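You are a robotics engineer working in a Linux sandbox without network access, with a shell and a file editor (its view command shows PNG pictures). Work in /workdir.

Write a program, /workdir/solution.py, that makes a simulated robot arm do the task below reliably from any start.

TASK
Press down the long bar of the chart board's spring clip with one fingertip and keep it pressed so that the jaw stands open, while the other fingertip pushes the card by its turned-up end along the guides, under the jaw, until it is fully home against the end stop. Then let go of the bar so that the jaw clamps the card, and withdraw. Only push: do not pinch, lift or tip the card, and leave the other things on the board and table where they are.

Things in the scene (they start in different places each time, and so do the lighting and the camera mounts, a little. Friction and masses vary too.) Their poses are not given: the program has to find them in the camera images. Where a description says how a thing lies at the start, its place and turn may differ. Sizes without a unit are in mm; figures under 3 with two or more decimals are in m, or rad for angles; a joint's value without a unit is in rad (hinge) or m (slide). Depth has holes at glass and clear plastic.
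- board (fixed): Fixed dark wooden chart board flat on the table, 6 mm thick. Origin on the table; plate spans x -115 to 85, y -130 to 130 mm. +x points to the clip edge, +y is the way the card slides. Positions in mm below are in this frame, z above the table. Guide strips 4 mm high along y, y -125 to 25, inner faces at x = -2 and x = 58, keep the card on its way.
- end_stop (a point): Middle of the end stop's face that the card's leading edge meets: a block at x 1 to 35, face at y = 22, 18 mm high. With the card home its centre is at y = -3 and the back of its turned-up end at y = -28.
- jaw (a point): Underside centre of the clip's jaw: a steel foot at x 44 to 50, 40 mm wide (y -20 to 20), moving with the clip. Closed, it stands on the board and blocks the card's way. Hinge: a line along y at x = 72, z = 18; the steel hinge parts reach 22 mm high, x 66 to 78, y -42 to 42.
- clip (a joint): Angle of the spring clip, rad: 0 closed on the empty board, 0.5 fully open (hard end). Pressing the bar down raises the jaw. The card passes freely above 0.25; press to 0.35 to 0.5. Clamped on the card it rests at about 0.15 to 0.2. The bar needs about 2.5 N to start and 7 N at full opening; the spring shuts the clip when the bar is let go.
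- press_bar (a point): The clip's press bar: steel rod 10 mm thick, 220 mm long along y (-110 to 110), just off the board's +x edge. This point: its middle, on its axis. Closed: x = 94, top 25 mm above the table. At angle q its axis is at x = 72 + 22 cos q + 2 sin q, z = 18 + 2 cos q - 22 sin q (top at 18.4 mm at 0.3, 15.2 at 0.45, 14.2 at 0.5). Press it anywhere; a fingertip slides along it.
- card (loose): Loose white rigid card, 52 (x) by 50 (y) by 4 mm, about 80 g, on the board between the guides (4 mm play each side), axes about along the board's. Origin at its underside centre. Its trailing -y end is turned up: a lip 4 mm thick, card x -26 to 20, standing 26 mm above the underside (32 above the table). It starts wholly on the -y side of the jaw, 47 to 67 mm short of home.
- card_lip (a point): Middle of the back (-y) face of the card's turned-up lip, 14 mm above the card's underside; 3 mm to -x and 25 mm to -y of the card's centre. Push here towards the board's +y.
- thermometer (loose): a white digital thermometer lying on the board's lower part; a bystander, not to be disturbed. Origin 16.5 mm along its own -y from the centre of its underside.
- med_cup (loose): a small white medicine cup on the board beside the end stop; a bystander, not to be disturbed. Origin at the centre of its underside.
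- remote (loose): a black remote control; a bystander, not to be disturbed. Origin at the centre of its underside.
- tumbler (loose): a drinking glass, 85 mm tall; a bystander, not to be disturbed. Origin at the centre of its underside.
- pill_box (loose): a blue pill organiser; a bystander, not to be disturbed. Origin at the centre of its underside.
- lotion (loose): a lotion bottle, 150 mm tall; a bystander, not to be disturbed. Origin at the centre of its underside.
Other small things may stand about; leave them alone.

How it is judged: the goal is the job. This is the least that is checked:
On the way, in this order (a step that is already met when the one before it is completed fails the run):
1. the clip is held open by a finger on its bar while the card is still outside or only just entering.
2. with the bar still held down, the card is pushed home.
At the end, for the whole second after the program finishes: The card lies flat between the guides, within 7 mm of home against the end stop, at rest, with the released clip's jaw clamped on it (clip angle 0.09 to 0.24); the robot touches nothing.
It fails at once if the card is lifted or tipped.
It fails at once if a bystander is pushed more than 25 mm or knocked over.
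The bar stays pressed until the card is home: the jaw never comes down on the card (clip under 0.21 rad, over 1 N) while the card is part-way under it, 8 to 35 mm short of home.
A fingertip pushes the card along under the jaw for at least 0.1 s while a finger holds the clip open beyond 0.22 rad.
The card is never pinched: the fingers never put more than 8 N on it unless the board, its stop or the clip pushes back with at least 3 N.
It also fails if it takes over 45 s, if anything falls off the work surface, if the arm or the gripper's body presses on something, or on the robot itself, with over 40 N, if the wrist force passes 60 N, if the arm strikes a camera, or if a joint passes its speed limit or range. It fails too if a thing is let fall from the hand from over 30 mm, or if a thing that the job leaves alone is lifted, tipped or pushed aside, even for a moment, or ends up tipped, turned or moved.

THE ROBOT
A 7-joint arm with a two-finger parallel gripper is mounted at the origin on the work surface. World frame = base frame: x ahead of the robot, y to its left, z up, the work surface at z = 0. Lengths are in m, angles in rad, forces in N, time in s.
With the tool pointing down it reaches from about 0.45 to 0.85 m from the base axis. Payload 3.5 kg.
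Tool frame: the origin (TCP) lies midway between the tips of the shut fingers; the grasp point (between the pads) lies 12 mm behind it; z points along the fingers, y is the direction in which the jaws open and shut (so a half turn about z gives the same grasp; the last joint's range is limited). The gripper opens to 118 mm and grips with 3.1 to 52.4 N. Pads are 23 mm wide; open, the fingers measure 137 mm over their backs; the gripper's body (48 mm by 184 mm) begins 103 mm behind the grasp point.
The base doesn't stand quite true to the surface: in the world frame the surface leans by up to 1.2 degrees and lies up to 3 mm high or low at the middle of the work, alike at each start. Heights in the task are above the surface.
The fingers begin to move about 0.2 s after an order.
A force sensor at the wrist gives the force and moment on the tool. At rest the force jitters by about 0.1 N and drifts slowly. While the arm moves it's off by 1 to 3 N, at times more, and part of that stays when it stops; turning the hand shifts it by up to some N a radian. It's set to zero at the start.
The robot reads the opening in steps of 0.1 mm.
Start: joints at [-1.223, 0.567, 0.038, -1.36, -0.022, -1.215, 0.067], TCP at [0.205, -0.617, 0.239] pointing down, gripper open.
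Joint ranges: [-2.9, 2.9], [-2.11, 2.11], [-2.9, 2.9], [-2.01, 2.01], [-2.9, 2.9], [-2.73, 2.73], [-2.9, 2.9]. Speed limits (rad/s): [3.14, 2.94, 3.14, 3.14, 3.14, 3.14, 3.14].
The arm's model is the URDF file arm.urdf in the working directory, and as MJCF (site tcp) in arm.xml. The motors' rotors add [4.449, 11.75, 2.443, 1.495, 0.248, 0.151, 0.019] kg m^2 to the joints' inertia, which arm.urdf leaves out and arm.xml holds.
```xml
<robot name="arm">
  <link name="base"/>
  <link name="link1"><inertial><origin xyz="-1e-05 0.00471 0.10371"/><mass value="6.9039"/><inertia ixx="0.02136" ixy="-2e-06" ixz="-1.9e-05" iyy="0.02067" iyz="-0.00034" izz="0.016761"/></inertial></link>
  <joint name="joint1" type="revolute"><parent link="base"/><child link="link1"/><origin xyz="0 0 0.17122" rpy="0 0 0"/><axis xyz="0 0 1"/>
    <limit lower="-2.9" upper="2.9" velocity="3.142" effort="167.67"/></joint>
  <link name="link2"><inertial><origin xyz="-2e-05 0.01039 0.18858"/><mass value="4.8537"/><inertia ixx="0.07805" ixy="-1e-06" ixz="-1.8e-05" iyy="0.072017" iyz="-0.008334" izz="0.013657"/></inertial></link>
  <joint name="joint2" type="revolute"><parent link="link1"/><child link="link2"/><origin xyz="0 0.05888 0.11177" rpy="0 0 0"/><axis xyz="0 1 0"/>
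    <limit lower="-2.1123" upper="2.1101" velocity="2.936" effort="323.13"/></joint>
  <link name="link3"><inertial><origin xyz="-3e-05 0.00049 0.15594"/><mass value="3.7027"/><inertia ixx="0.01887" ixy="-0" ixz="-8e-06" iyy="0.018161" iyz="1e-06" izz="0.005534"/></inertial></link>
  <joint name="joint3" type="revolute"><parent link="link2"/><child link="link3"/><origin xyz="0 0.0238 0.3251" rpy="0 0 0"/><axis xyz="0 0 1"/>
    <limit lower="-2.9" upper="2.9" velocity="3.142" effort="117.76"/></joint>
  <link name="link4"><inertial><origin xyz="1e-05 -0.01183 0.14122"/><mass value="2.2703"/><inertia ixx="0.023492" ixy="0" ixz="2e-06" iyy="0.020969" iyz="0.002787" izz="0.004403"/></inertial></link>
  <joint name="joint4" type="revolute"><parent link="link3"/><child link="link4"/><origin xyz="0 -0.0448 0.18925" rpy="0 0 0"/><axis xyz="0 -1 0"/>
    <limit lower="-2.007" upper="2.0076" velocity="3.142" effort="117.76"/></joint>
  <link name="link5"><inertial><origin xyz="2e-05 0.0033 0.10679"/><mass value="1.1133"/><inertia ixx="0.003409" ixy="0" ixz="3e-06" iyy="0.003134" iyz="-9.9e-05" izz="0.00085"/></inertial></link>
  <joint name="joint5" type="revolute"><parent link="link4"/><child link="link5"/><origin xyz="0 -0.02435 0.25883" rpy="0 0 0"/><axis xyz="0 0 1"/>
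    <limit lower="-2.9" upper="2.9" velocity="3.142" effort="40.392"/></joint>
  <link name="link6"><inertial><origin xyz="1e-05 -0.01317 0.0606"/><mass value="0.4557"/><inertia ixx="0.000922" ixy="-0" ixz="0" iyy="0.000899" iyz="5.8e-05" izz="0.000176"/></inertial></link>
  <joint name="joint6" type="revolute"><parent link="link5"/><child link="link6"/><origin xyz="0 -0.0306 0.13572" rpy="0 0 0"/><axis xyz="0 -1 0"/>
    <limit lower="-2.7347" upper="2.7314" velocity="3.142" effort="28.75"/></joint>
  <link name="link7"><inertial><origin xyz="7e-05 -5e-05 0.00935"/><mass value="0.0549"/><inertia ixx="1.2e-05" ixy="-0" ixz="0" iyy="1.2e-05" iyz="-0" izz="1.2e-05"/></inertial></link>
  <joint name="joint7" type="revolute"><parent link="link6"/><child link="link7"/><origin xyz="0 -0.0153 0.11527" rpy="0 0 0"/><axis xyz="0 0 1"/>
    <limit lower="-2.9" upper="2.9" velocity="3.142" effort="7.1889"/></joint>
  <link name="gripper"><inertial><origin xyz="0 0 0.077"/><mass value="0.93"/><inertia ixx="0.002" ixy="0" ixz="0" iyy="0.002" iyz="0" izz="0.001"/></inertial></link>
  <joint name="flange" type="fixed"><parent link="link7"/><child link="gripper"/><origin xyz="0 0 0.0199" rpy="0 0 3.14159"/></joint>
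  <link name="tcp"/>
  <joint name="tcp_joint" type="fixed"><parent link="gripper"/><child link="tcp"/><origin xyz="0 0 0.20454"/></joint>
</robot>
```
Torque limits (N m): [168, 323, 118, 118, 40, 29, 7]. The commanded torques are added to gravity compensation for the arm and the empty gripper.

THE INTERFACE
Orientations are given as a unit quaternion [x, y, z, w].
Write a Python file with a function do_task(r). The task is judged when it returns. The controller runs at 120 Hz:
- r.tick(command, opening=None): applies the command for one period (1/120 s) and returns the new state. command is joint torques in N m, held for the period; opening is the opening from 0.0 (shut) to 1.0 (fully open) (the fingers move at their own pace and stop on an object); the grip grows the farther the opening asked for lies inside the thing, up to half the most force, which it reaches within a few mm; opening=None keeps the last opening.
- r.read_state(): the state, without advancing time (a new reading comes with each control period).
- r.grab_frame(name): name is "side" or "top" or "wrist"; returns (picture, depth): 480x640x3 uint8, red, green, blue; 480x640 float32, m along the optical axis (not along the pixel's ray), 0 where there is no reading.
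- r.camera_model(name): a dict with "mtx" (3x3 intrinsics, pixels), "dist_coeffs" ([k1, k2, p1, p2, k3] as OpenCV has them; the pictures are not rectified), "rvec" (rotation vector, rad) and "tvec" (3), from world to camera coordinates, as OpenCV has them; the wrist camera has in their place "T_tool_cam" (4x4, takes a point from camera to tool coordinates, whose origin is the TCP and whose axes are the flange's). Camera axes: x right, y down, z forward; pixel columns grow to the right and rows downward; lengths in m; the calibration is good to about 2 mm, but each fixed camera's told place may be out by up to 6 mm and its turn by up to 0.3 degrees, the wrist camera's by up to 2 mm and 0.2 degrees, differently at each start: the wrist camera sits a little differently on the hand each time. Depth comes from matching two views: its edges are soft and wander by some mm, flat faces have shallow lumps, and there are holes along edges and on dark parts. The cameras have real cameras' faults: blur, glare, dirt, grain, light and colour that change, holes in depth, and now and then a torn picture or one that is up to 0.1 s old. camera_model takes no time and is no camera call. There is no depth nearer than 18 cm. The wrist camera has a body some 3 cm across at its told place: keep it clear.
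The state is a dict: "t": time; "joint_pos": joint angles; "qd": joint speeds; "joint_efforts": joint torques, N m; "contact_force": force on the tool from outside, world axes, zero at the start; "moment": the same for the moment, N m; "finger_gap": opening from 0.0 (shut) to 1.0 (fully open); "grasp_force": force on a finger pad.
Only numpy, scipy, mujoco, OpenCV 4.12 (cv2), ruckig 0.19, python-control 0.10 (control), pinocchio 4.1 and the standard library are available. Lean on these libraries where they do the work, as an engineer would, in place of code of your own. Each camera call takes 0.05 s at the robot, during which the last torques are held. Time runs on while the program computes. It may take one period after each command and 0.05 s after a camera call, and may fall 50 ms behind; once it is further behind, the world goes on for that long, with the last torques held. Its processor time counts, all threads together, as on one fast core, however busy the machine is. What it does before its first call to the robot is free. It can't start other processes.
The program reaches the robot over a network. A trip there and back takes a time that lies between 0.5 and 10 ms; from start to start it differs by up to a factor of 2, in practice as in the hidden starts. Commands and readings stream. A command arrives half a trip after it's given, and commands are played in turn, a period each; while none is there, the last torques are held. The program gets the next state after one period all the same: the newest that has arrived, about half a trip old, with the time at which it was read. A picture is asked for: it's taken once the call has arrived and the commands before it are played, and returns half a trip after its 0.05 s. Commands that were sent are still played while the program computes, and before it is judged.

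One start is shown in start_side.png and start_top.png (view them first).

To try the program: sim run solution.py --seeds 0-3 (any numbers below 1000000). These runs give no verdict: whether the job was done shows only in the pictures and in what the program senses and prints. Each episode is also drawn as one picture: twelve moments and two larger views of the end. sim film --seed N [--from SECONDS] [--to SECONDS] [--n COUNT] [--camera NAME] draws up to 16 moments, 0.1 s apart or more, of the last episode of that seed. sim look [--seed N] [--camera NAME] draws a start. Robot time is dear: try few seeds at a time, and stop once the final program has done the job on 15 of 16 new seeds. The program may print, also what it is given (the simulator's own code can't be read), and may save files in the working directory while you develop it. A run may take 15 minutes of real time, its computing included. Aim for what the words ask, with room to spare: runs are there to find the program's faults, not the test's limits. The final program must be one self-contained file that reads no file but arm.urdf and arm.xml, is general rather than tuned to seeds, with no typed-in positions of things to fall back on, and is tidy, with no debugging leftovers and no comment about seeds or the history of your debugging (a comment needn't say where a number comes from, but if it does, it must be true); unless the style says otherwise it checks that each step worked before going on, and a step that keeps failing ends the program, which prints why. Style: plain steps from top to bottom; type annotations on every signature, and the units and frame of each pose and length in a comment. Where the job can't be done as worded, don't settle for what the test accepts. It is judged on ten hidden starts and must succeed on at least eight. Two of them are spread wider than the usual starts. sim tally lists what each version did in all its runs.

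View /workdir/start_side.png

View /workdir/start_top.png

```bash
cd /workdir; ls -la; cat arm.xml; sim --help; sim run --help; sim look --help; sim film --help; nproc
```

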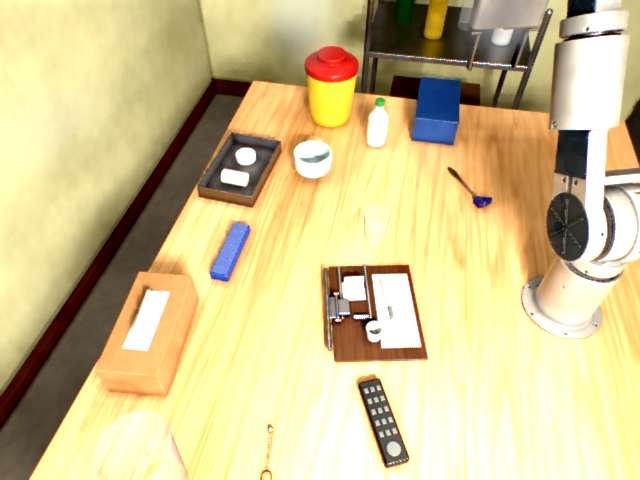

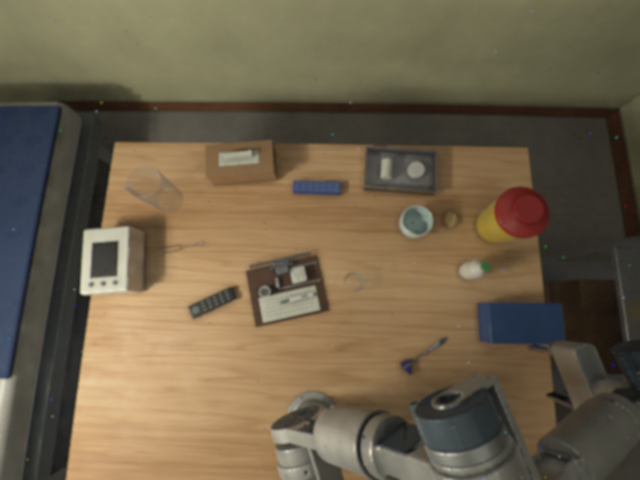

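```text
total 660
drwxr-xr-x  3 agent agent   4096 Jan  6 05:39 .
drwxr-xr-x 23 root  root    4096 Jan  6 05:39 ..
-rw-r--r--  1 agent agent   3471 Jan  1  1970 arm.urdf
-rw-r--r--  1 agent agent   2404 Jan  1  1970 arm.xml
drwxr-xr-x  2 agent agent   4096 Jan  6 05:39 pics
-rw-r--r--  1 agent agent 330253 Jan  1  1970 start_side.png
-rw-r--r--  1 agent agent 322904 Jan  1  1970 start_top.png
<mujoco model="arm">
  <compiler angle="radian" eulerseq="XYZ"/>
  <worldbody>
    <body name="link1" pos="0 0 0.17122" euler="0 0 0">
      <joint name="joint1" axis="0 0 1" range="-2.9 2.9" armature="4.45"/>
      <inertial pos="-1e-05 0.00471 0.10371" mass="6.9039" fullinertia="0.02136 0.02067 0.016761 -2e-06 -1.9e-05 -0.00034"/>
      <body name="link2" pos="0 0.05888 0.11177" euler="0 0 0">
        <joint name="joint2" axis="0 1 0" range="-2.1123 2.1101" armature="11.7"/>
        <inertial pos="-2e-05 0.01039 0.18858" mass="4.8537" fullinertia="0.07805 0.072017 0.013657 -1e-06 -1.8e-05 -0.008334"/>
        <body name="link3" pos="0 0.0238 0.3251" euler="0 0 0">
          <joint name="joint3" axis="0 0 1" range="-2.9 2.9" armature="2.44"/>
          <inertial pos="-3e-05 0.00049 0.15594" mass="3.7027" fullinertia="0.01887 0.018161 0.005534 -0 -8e-06 1e-06"/>
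          <body name="link4" pos="0 -0.0448 0.18925" euler="0 0 0">
            <joint name="joint4" axis="0 -1 0" range="-2.007 2.0076" armature="1.5"/>
            <inertial pos="1e-05 -0.01183 0.14122" mass="2.2703" fullinertia="0.023492 0.020969 0.004403 0 2e-06 0.002787"/>
            <body name="link5" pos="0 -0.02435 0.25883" euler="0 0 0">
              <joint name="joint5" axis="0 0 1" range="-2.9 2.9" armature="0.248"/>
              <inertial pos="2e-05 0.0033 0.10679" mass="1.1133" fullinertia="0.003409 0.003134 0.00085 0 3e-06 -9.9e-05"/>
              <body name="link6" pos="0 -0.0306 0.13572" euler="0 0 0">
                <joint name="joint6" axis="0 -1 0" range="-2.7347 2.7314" armature="0.151"/>
                <inertial pos="1e-05 -0.01317 0.0606" mass="0.4557" fullinertia="0.000922 0.000899 0.000176 -0 0 5.8e-05"/>
                <body name="link7" pos="0 -0.0153 0.11527" euler="0 0 0">
                  <joint name="joint7" axis="0 0 1" range="-2.9 2.9" armature="0.0186"/>
                  <inertial pos="7e-05 -5e-05 0.00935" mass="0.0549" fullinertia="1.2e-05 1.2e-05 1.2e-05 -0 0 -0"/>
                  <body name="gripper" pos="0 0 0.0199" euler="0 0 3.14159">
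                    <inertial pos="0 0 0.077" mass="0.93" diaginertia="0.002 0.002 0.001"/>
                    <site name="tcp" pos="0 0 0.20454"/>
                  </body>
                </body>
              </body>
            </body>
          </body>
        </body>
      </body>
    </body>
  </worldbody>
</mujoco>usage: sim [-h] {run,look,film,tally} ...

positional arguments:
  {run,look,film,tally}

options:
  -h, --help            show this help message and exit
usage: sim run [-h] [--seeds SEEDS] [--film] program

positional arguments:
  program

options:
  -h, --help     show this help message and exit
  --seeds SEEDS
  --film
usage: sim look [-h] [--seed SEED] [--camera CAMERA]

options:
  -h, --help       show this help message and exit
  --seed SEED
  --camera CAMERA
usage: sim film [-h] [--seed SEED] [--from START] [--to STOP] [--n N]
                [--camera CAMERA]

options:
  -h, --help       show this help message and exit
  --seed SEED
  --from START
  --to STOP
  --n N
  --camera CAMERA
4
```

```bash
cd /workdir; for s in 1 2 3 4; do sim look --seed $s; done; sim look --seed 1 --camera wrist; ls pics; sim tally; python -c "import matplotlib; print(matplotlib.__version__)"
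```

```text
picture: /workdir/pics/look_1.png
picture: /workdir/pics/look_2.png
picture: /workdir/pics/look_3.png
picture: /workdir/pics/look_4.png
picture: /workdir/pics/look_5.png
look_1.png
look_2.png
look_3.png
look_4.png
look_5.png
no runs yet
3.11.2
```

```bash
cd /workdir; python -c "
import cv2,numpy as np
ims=[cv2.imread(f'pics/look_{i}.png') for i in range(1,6)]
print([i.shape for i in ims])
ims=[cv2.resize(i,(640,480)) if i.shape!=ims[0].shape else i for i in ims]
cv2.imwrite('m.png',np.vstack([np.hstack(ims[:2]),np.hstack(ims[2:4])]))"
```

View /workdir/m.png

View /workdir/pics/look_5.png

```text
[(480, 640, 3), (480, 640, 3), (480, 640, 3), (480, 640, 3), (480, 640, 3)]
```

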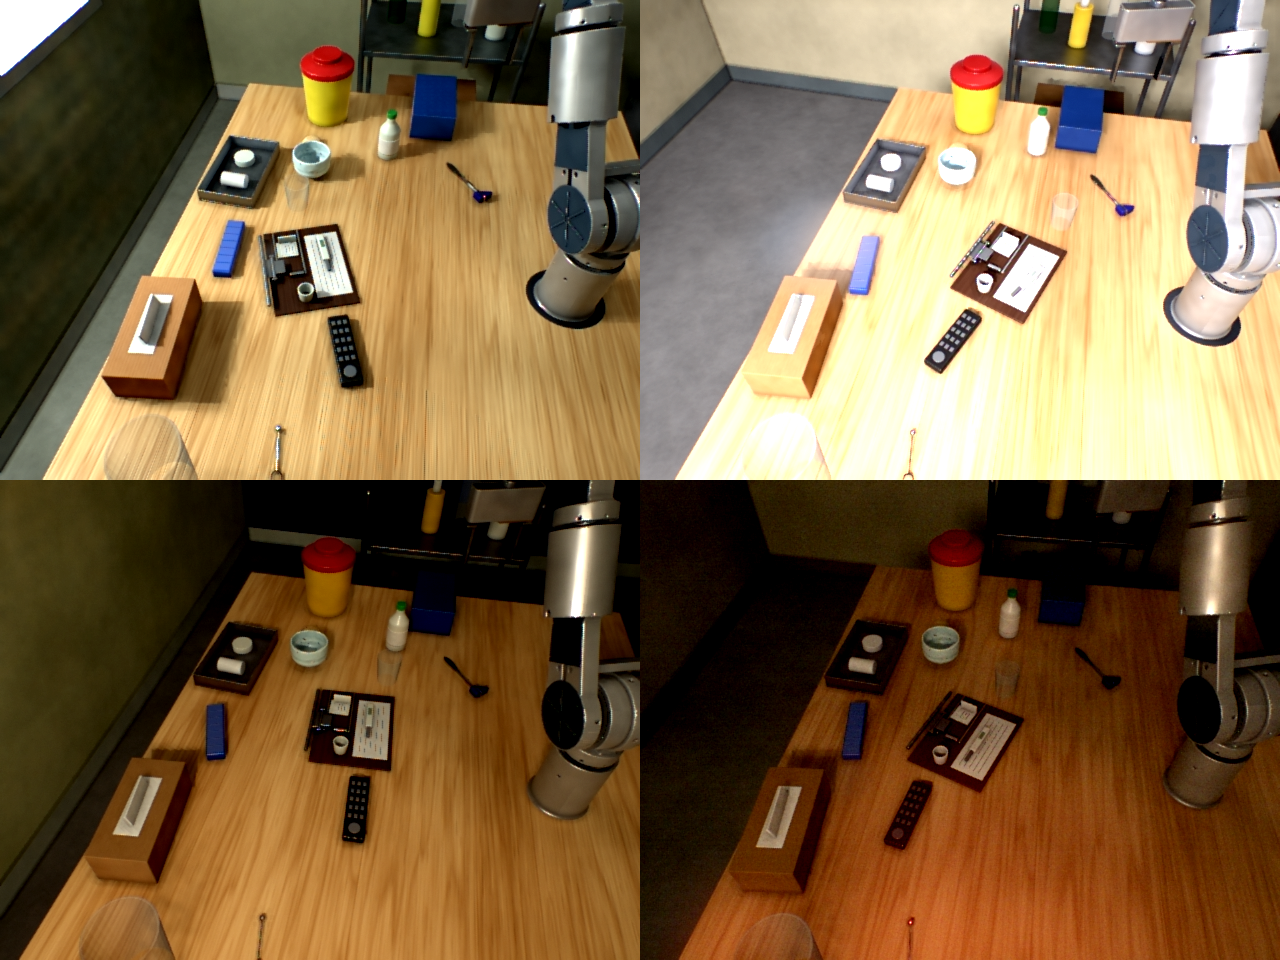

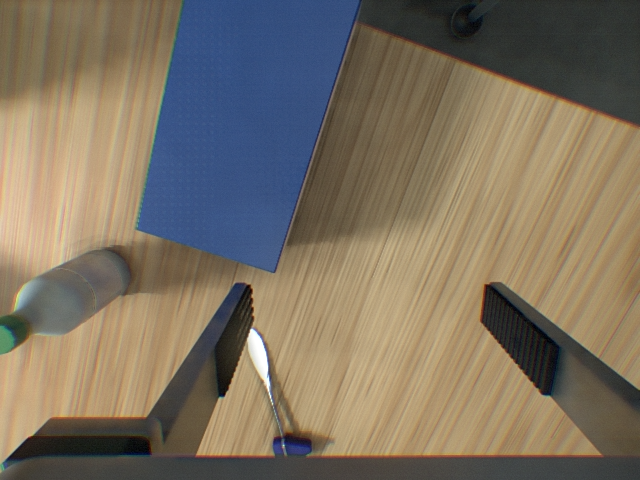

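```bash
cd /workdir; mkdir -p data; cat > grab.py <<'E'
import numpy as np, pickle, glob
def do_task(r):
    out={'state':r.read_state()}
    for n in ('top','side','wrist'):
        out[n]=(r.grab_frame(n),r.camera_model(n))
    k=len(glob.glob('data/fixed_*'))
    pickle.dump(out,open(f'data/fixed_{np.random.default_rng().integers(1e6):06d}.pkl','wb'))
    if k==0: print(out['state'],[out[n][1] for n in ('top','side','wrist')])
E
time sim run grab.py --seeds 0-9; ls data
```

```text
seed 0: ran (1.47 s)
  peaks (forces smoothed over 0.04 s; joint_speed as a share of its limit): {'wrist_N': 0.04, 'joint_speed': 0.0}
seed 1: ran (1.47 s)
  peaks (forces smoothed over 0.04 s; joint_speed as a share of its limit): {'wrist_N': 0.04, 'joint_speed': 0.0}
  printed:
    {'t': 0.0, 'joint_pos': array([-1.22321903,  0.56743789,  0.03859239, -1.36062101, -0.02201682,
           -1.21529567,  0.06699608]), 'qd': array([-9.33993448e-04, -4.98797795e-05,  1.17021999e-03,  9.04398325e-04,
            6.50082124e-04,  8.47293853e-04,  4.75702923e-04]), 'joint_efforts': array([ 6.20468267e-01, -3.92028988e+01, -1.41832702e+00,  1.18736824e+01,
           -5.19524631e-01,  1.20137036e-02,  1.87496551e-02]), 'contact_force': array([0., 0., 0.]), 'moment': array([ 0.00238119, -0.00544806,  0.00161186]), 'grasp_force': 0.0, 'finger_gap': 0.9994572591587517} [{'mtx': array([[332.28571429,   0.        , 324.64285714],
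           [  0.        , 332.28571429, 240.92857143],
           [  0.        ,   0.        ,   1.        ]]), 'dist_coeffs': array([-0.0238,  0.    ,  0.    ,  0.    ,  0.    ]), 'rvec': array([ 2.06778105, -2.15221865,  0.22063006]), 'tvec': array([-0.02030797,  0.58326356,  1.09055732])}, {'mtx': array([[500.2,   0. , 316.6],
           [  0. , 500.2, 238.5],
           [  0. ,   0. ,   1. ]]), 'dist_coeffs': array([0.069, 0.   , 0.   , 0.   , 0.   ]), 'rvec': array([ 0.25891249, -2.85959641,  1.11074135]), 'tvec': array([0.56767147, 0.14185845, 1.17628932])}, {'mtx': array([[386.78,   0.  , 323.41],
           [  0.  , 386.3 , 243.35],
           [  0.  ,   0.  ,   1.  ]]), 'dist_coeffs': array([-0.05493,  0.06503,  0.00039,  0.0004 , -0.02088]), 'T_tool_cam': array([[-1.19068625e-04, -9.62719502e-01, -2.70501658e-01,
             8.22929582e-02],
           [ 9.99999993e-01, -1.10206802e-04, -4.79493778e-05,
            -2.33703020e-02],
           [ 1.63506785e-05, -2.70501662e-01,  9.62719508e-01,
            -1.83722360e-01],
           [ 0.00000000e+00,  0.00000000e+00,  0.00000000e+00,
             1.00000000e+00]])}]
seed 2: ran (1.46 s)
  peaks (forces smoothed over 0.04 s; joint_speed as a share of its limit): {'wrist_N': 0.04, 'joint_speed': 0.0}
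seed 3: ran (1.46 s)
  peaks (forces smoothed over 0.04 s; joint_speed as a share of its limit): {'wrist_N': 0.04, 'joint_speed': 0.0}
seed 4: ran (1.46 s)
  peaks (forces smoothed over 0.04 s; joint_speed as a share of its limit): {'wrist_N': 0.04, 'joint_speed': 0.0}
seed 5: ran (1.47 s)
  peaks (forces smoothed over 0.04 s; joint_speed as a share of its limit): {'wrist_N': 0.04, 'joint_speed': 0.0}
seed 6: ran (1.46 s)
  peaks (forces smoothed over 0.04 s; joint_speed as a share of its limit): {'wrist_N': 0.04, 'joint_speed': 0.0}
seed 7: ran (1.46 s)
  peaks (forces smoothed over 0.04 s; joint_speed as a share of its limit): {'wrist_N': 0.04, 'joint_speed': 0.0}
seed 8: ran (1.46 s)
  peaks (forces smoothed over 0.04 s; joint_speed as a share of its limit): {'wrist_N': 0.04, 'joint_speed': 0.0}
seed 9: ran (1.47 s)
  peaks (forces smoothed over 0.04 s; joint_speed as a share of its limit): {'wrist_N': 0.04, 'joint_speed': 0.0}
10 run
fixed_021184.pkl
fixed_024083.pkl
fixed_060221.pkl
fixed_201311.pkl
fixed_249174.pkl
fixed_266663.pkl
fixed_513730.pkl
fixed_609271.pkl
fixed_794375.pkl
fixed_990312.pkl

real	0m11.445s
user	0m0.026s
sys	0m0.004s
```

```bash
cd /workdir; cat > v1.py <<'E'
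import pickle,glob,cv2,numpy as np
rows=[]
for f in sorted(glob.glob('data/fixed_*')):
    d=pickle.load(open(f,'rb'));r=[]
    for n in('top','side'):
        (im,dp),m=d[n]
        xs,ys=np.meshgrid(np.arange(.3,.95,.0025),np.arange(-.45,.4,.0025),indexing='ij')
        P=np.stack([xs,ys,0*xs],-1)
        uv=cv2.projectPoints(P.reshape(-1,3),m['rvec'],m['tvec'],m['mtx'],m['dist_coeffs'])[0].reshape(*xs.shape,2).astype('f4')
        r.append(cv2.remap(im,uv,None,1)[...,::-1])
        R=cv2.Rodrigues(m['rvec'])[0]
        if len(rows)==0:print(n,-R.T@m['tvec'])
    rows.append(np.hstack(r))
cv2.imwrite('m.png',np.vstack([np.hstack(rows[i:i+2]) for i in range(0,10,2)]))
E
python v1.py
```

View /workdir/m.png

```text
top [ 0.37945301 -0.05437849  1.18079509]
side [0.43797443 0.76614062 0.9614054 ]
```

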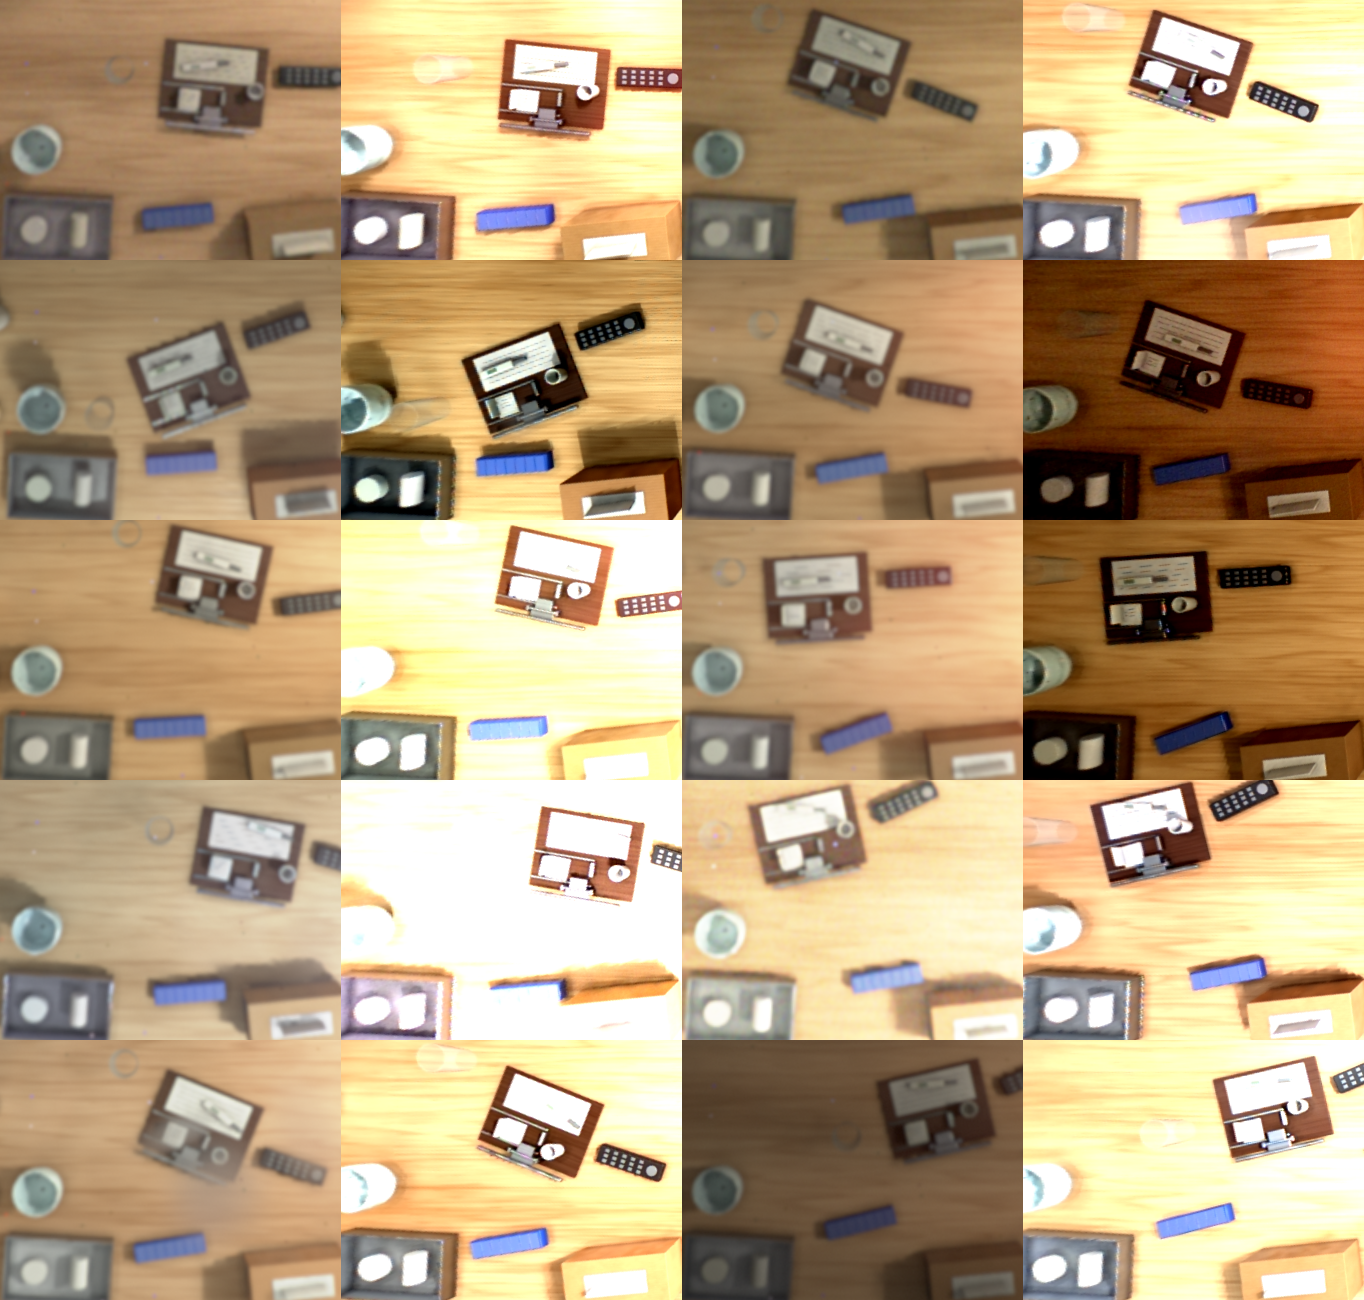

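```bash
cd /workdir; cat > base.py <<'E'
from __future__ import annotations
from dataclasses import dataclass
from typing import Any, Callable
import cv2, mujoco, numpy as np
from scipy.spatial.transform import Rotation
cv2.setNumThreads(1)
DT=1/120
Array=np.ndarray
def pose(R,p):
    T=np.eye(4);T[:3,:3]=R;T[:3,3]=p;return T
def rot(ax,a): return Rotation.from_euler(ax,a).as_matrix()
class Arm:
    KP,KD,KI=500.,36.,2500.
    def __init__(s,r):
        s.m=mujoco.MjModel.from_xml_path('arm.xml');s.d=mujoco.MjData(s.m);s.r=r
        s.state=r.read_state();s.q=np.array(s.state['joint_pos']);s.v=np.zeros(7);s.I=np.zeros(7);s.opening=1.;s.log=[]
    def fk(s,q):
        s.d.qpos[:]=q;mujoco.mj_kinematics(s.m,s.d)
        return pose(s.d.site_xmat[0].reshape(3,3),s.d.site_xpos[0])
    def ik(s,T,q,n=60):
        q=q.copy();J=np.zeros((7,7));J[6,2]=1
        for _ in range(n):
            C=s.fk(q);mujoco.mj_comPos(s.m,s.d);mujoco.mj_jacSite(s.m,s.d,J[:3],J[3:6],0)
            e=np.r_[T[:3,3]-C[:3,3],cv2.Rodrigues(T[:3,:3]@C[:3,:3].T)[0].ravel(),-q[2]]
            dq=np.linalg.solve(J,e);q+=dq*min(1,.3/(abs(dq).max()+1e-12))
            if abs(dq).max()<1e-5:break
        return q
    def step(s,q,v,a):
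        st=s.state;e=q-st['joint_pos'];s.I+=e*DT
        s.d.qpos[:]=st['joint_pos'];s.d.qvel[:]=v
        s.d.qacc[:]=a+s.KP*e+s.KD*(v-st['qd'])+s.KI*s.I
        s.m.opt.gravity[:]=0;s.m.opt.disableflags|=mujoco.mjtDisableBit.mjDSBL_CONSTRAINT
        mujoco.mj_inverse(s.m,s.d);tau=s.d.qfrc_inverse.copy()
        s.state=s.r.tick(tau,s.opening);s.q=q
        s.log.append(np.r_[st['t'],q,st['joint_pos'],st['qd'],tau,st['contact_force'],st['moment'],st['finger_gap'],st['joint_efforts']])
    def hold(s,t):
        for _ in range(round(t/DT)):s.step(s.q,np.zeros(7),np.zeros(7))
    def movej(s,q1,T):
        q0=s.q.copy();n=round(T/DT);d=q1-q0
        for k in range(1,n+1):
            u=k/n;s.step(q0+d*(10*u**3-15*u**4+6*u**5),d*30*u*u*(1-u)**2/T,d*60*u*(1-u)*(1-2*u)/T/T)
def coarse(views):
    S=.005;xs,ys=np.meshgrid(np.arange(.15,1.0,S),np.arange(-.6,.6,S),indexing='ij')
    P=np.stack([xs,ys,0*xs+.006],-1);maps=[]
    for (im,dp),m in views:
        uv=cv2.projectPoints(P.reshape(-1,3),m['rvec'],m['tvec'],m['mtx'],m['dist_coeffs'])[0].reshape(*xs.shape,2).astype('f4')
        g=cv2.GaussianBlur(cv2.cvtColor(im,cv2.COLOR_RGB2GRAY).astype('f4'),(0,0),.8)
        maps.append(cv2.remap(np.log(g+10),uv,None,1,borderMode=cv2.BORDER_REPLICATE))
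    n=38;a,b=np.meshgrid(np.arange(-n,n+1)*S,np.arange(-n,n+1)*S,indexing='ij');best=(-9,)
    for yaw in np.radians(np.arange(-180,180,5)):
        x=np.cos(yaw)*a+np.sin(yaw)*b;y=-np.sin(yaw)*a+np.cos(yaw)*b
        box=lambda x0,x1,y0,y1:(x>x0)&(x<x1)&(y>y0)&(y<y1)
        t=np.zeros(a.shape,'f4');t[box(-.115,.085,-.13,.13)]=-1;t[box(-.105,-.02,-.11,.11)]=.3;t[box(.002,.054,-.085,-.035)]=.3
        mask=box(-.135,.115,-.15,.15)
        t=(t-t[mask].mean())*mask;t/=np.linalg.norm(t)
        sc=0
        for g in maps: sc=sc+cv2.matchTemplate(g,t.astype('f4'),cv2.TM_CCOEFF_NORMED)/len(maps)
        i,j=np.unravel_index(sc.argmax(),sc.shape)
        if sc[i,j]>best[0]:best=(sc[i,j],xs[i+n,j+n],ys[i+n,j+n],yaw)
    return best
E
cat > t.py <<'E'
from base import *
import pickle,glob,time
for f in sorted(glob.glob('data/fixed_*')):
    d=pickle.load(open(f,'rb'));t=time.time()
    print(np.round(coarse([d['top'],d['side']]),3),time.time()-t,np.round(coarse([d['top']]),3),np.round(coarse([d['side']]),3))
E
python t.py
cat base.py > ex1.py; cat >> ex1.py <<'E'
import pickle
def do_task(r):
    A=Arm(r);A.hold(.05)
    v=[(r.grab_frame(n),r.camera_model(n)) for n in('top','side')]
    c=coarse(v);print(c,r.read_state()['t'])
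    B=pose(rot('z',c[3]),[c[1],c[2],0])
    A.state=r.read_state()
    T=A.fk(A.q);T[2,3]+=.08;A.movej(A.ik(T,A.q),.8)
    out=dict(c=c,views=[],cam=r.camera_model('wrist'))
    for sg,p,op,dur in [(1,[.02,0,.2],1,2.5),(1,[.05,-.03,.12],.5,1.2),(1,[.058,-.1,.06],.5,1.2),(1,[.02,0,.2],1,1.2),(-1,[.02,0,.2],1,3),(-1,[.05,-.05,.1],.5,1.2)]:
        R=np.array([[0,sg,0],[sg,0,0],[0,0,-1.]])
        T=B@pose(R,p);A.opening=op
        q0=A.q.copy();q0[0]=np.arctan2(c[2],c[1]);q0[6]=-sg*1.57
        q=A.ik(T,q0);print(q.round(2))
        if abs(q[3])>1.97 or abs(q[6])>2.8: continue
        A.movej(q,dur);A.hold(.4)
        out['views'].append((r.grab_frame('wrist'),A.fk(A.state['joint_pos']),A.state));A.state=r.read_state()
    out['log']=np.array(A.log)
    pickle.dump(out,open(f'data/ex1_{int(c[1]*1000)}_{int(c[2]*1000)}.pkl','wb'))
E
python - <<'E'
from base import *
class R:
    def read_state(s):return {'joint_pos':np.array([-1.223, 0.567, 0.038, -1.36, -0.022, -1.215, 0.067])}
A=Arm(R());print(A.fk(A.q).round(3))
for x in(.42,.5,.65):
  for z in (.015,.1,.2,.3):
    for sg in(1,-1):
        q0=A.q.copy();q0[0]=0;q0[6]=-sg*1.57
        print(x,z,sg,A.ik(pose(np.array([[0,sg,0],[sg,0,0],[0,0,-1.]]),[x,0,z]),q0).round(2))
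E
```

```text
[ 0.623  0.525  0.08  -0.087] 0.08486795425415039 [ 0.638  0.52   0.08  -0.087] [ 0.63   0.525  0.085 -0.087]
[ 0.641  0.475 -0.035 -0.349] 0.07674074172973633 [ 0.672  0.47  -0.04  -0.349] [ 0.626  0.475 -0.03  -0.349]
[0.578 0.61  0.02  0.349] 0.06879520416259766 [0.568 0.605 0.025 0.349] [0.615 0.61  0.015 0.349]
[ 0.679  0.55  -0.055 -0.349] 0.07408690452575684 [ 0.717  0.545 -0.06  -0.349] [ 0.663  0.55  -0.055 -0.349]
[ 0.639  0.455  0.085 -0.175] 0.06917762756347656 [ 0.671  0.45   0.08  -0.175] [ 0.627  0.455  0.085 -0.175]
[ 0.631  0.5   -0.11   0.087] 0.07660889625549316 [ 0.659  0.505 -0.11   0.087] [ 0.609  0.5   -0.11   0.087]
[ 0.646  0.5    0.165 -0.175] 0.0693047046661377 [ 0.685  0.5    0.16  -0.175] [ 0.609  0.5    0.165 -0.175]
[ 0.631  0.45  -0.13   0.262] 0.07632756233215332 [ 0.669  0.45  -0.13   0.262] [ 0.644  0.445 -0.12   0.262]
[ 0.607  0.52   0.045 -0.349] 0.0740656852722168 [ 0.637  0.525  0.045 -0.349] [ 0.629  0.52   0.05  -0.349]
[0.618 0.485 0.185 0.262] 0.07462930679321289 [0.665 0.485 0.185 0.262] [0.623 0.48  0.18  0.262]
[[ 0.315 -0.949 -0.     0.205]
 [-0.949 -0.315 -0.    -0.617]
 [ 0.     0.    -1.     0.238]
 [ 0.     0.     0.     1.   ]]
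0.42 0.015 1 [ 0.08  0.55  0.   -2.2   0.   -0.38 -1.49]
0.42 0.015 -1 [ 0.08  0.55  0.   -2.2   0.   -0.38  1.65]
0.42 0.1 1 [ 0.08  0.38  0.   -2.14 -0.   -0.62 -1.49]
0.42 0.1 -1 [ 0.08  0.38  0.   -2.14 -0.   -0.62  1.65]
0.42 0.2 1 [ 0.08  0.22  0.   -2.03 -0.   -0.9  -1.49]
0.42 0.2 -1 [ 0.08  0.22  0.   -2.03 -0.   -0.9   1.65]
0.42 0.3 1 [ 0.08  0.11  0.   -1.86  0.   -1.17 -1.49]
0.42 0.3 -1 [ 0.08  0.11  0.   -1.86  0.   -1.17  1.65]
0.5 0.015 1 [ 0.06  0.63  0.   -1.99  0.   -0.52 -1.51]
0.5 0.015 -1 [ 0.06  0.63  0.   -1.99  0.   -0.52  1.64]
0.5 0.1 1 [ 0.06  0.49  0.   -1.94  0.   -0.71 -1.51]
0.5 0.1 -1 [ 0.06  0.49  0.   -1.94  0.   -0.71  1.64]
0.5 0.2 1 [ 0.06  0.35  0.   -1.83 -0.   -0.96 -1.51]
0.5 0.2 -1 [ 0.06  0.35  0.   -1.83 -0.   -0.96  1.64]
0.5 0.3 1 [ 0.06  0.26  0.   -1.68 -0.   -1.21 -1.51]
0.5 0.3 -1 [ 0.06  0.26  0.   -1.68 -0.   -1.21  1.64]
0.65 0.015 1 [ 0.05  0.81  0.   -1.56 -0.   -0.77 -1.52]
0.65 0.015 -1 [ 0.05  0.81  0.   -1.56 -0.   -0.77  1.62]
0.65 0.1 1 [ 0.05  0.7   0.   -1.51 -0.   -0.93 -1.52]
0.65 0.1 -1 [ 0.05  0.7   0.   -1.51 -0.   -0.93  1.62]
0.65 0.2 1 [ 0.05  0.6   0.   -1.4   0.   -1.13 -1.52]
0.65 0.2 -1 [ 0.05  0.6   0.   -1.4   0.   -1.13  1.62]
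0.65 0.3 1 [ 0.05  0.54  0.   -1.25 -0.   -1.35 -1.52]
0.65 0.3 -1 [ 0.05  0.54  0.   -1.25 -0.   -1.35  1.62]
```

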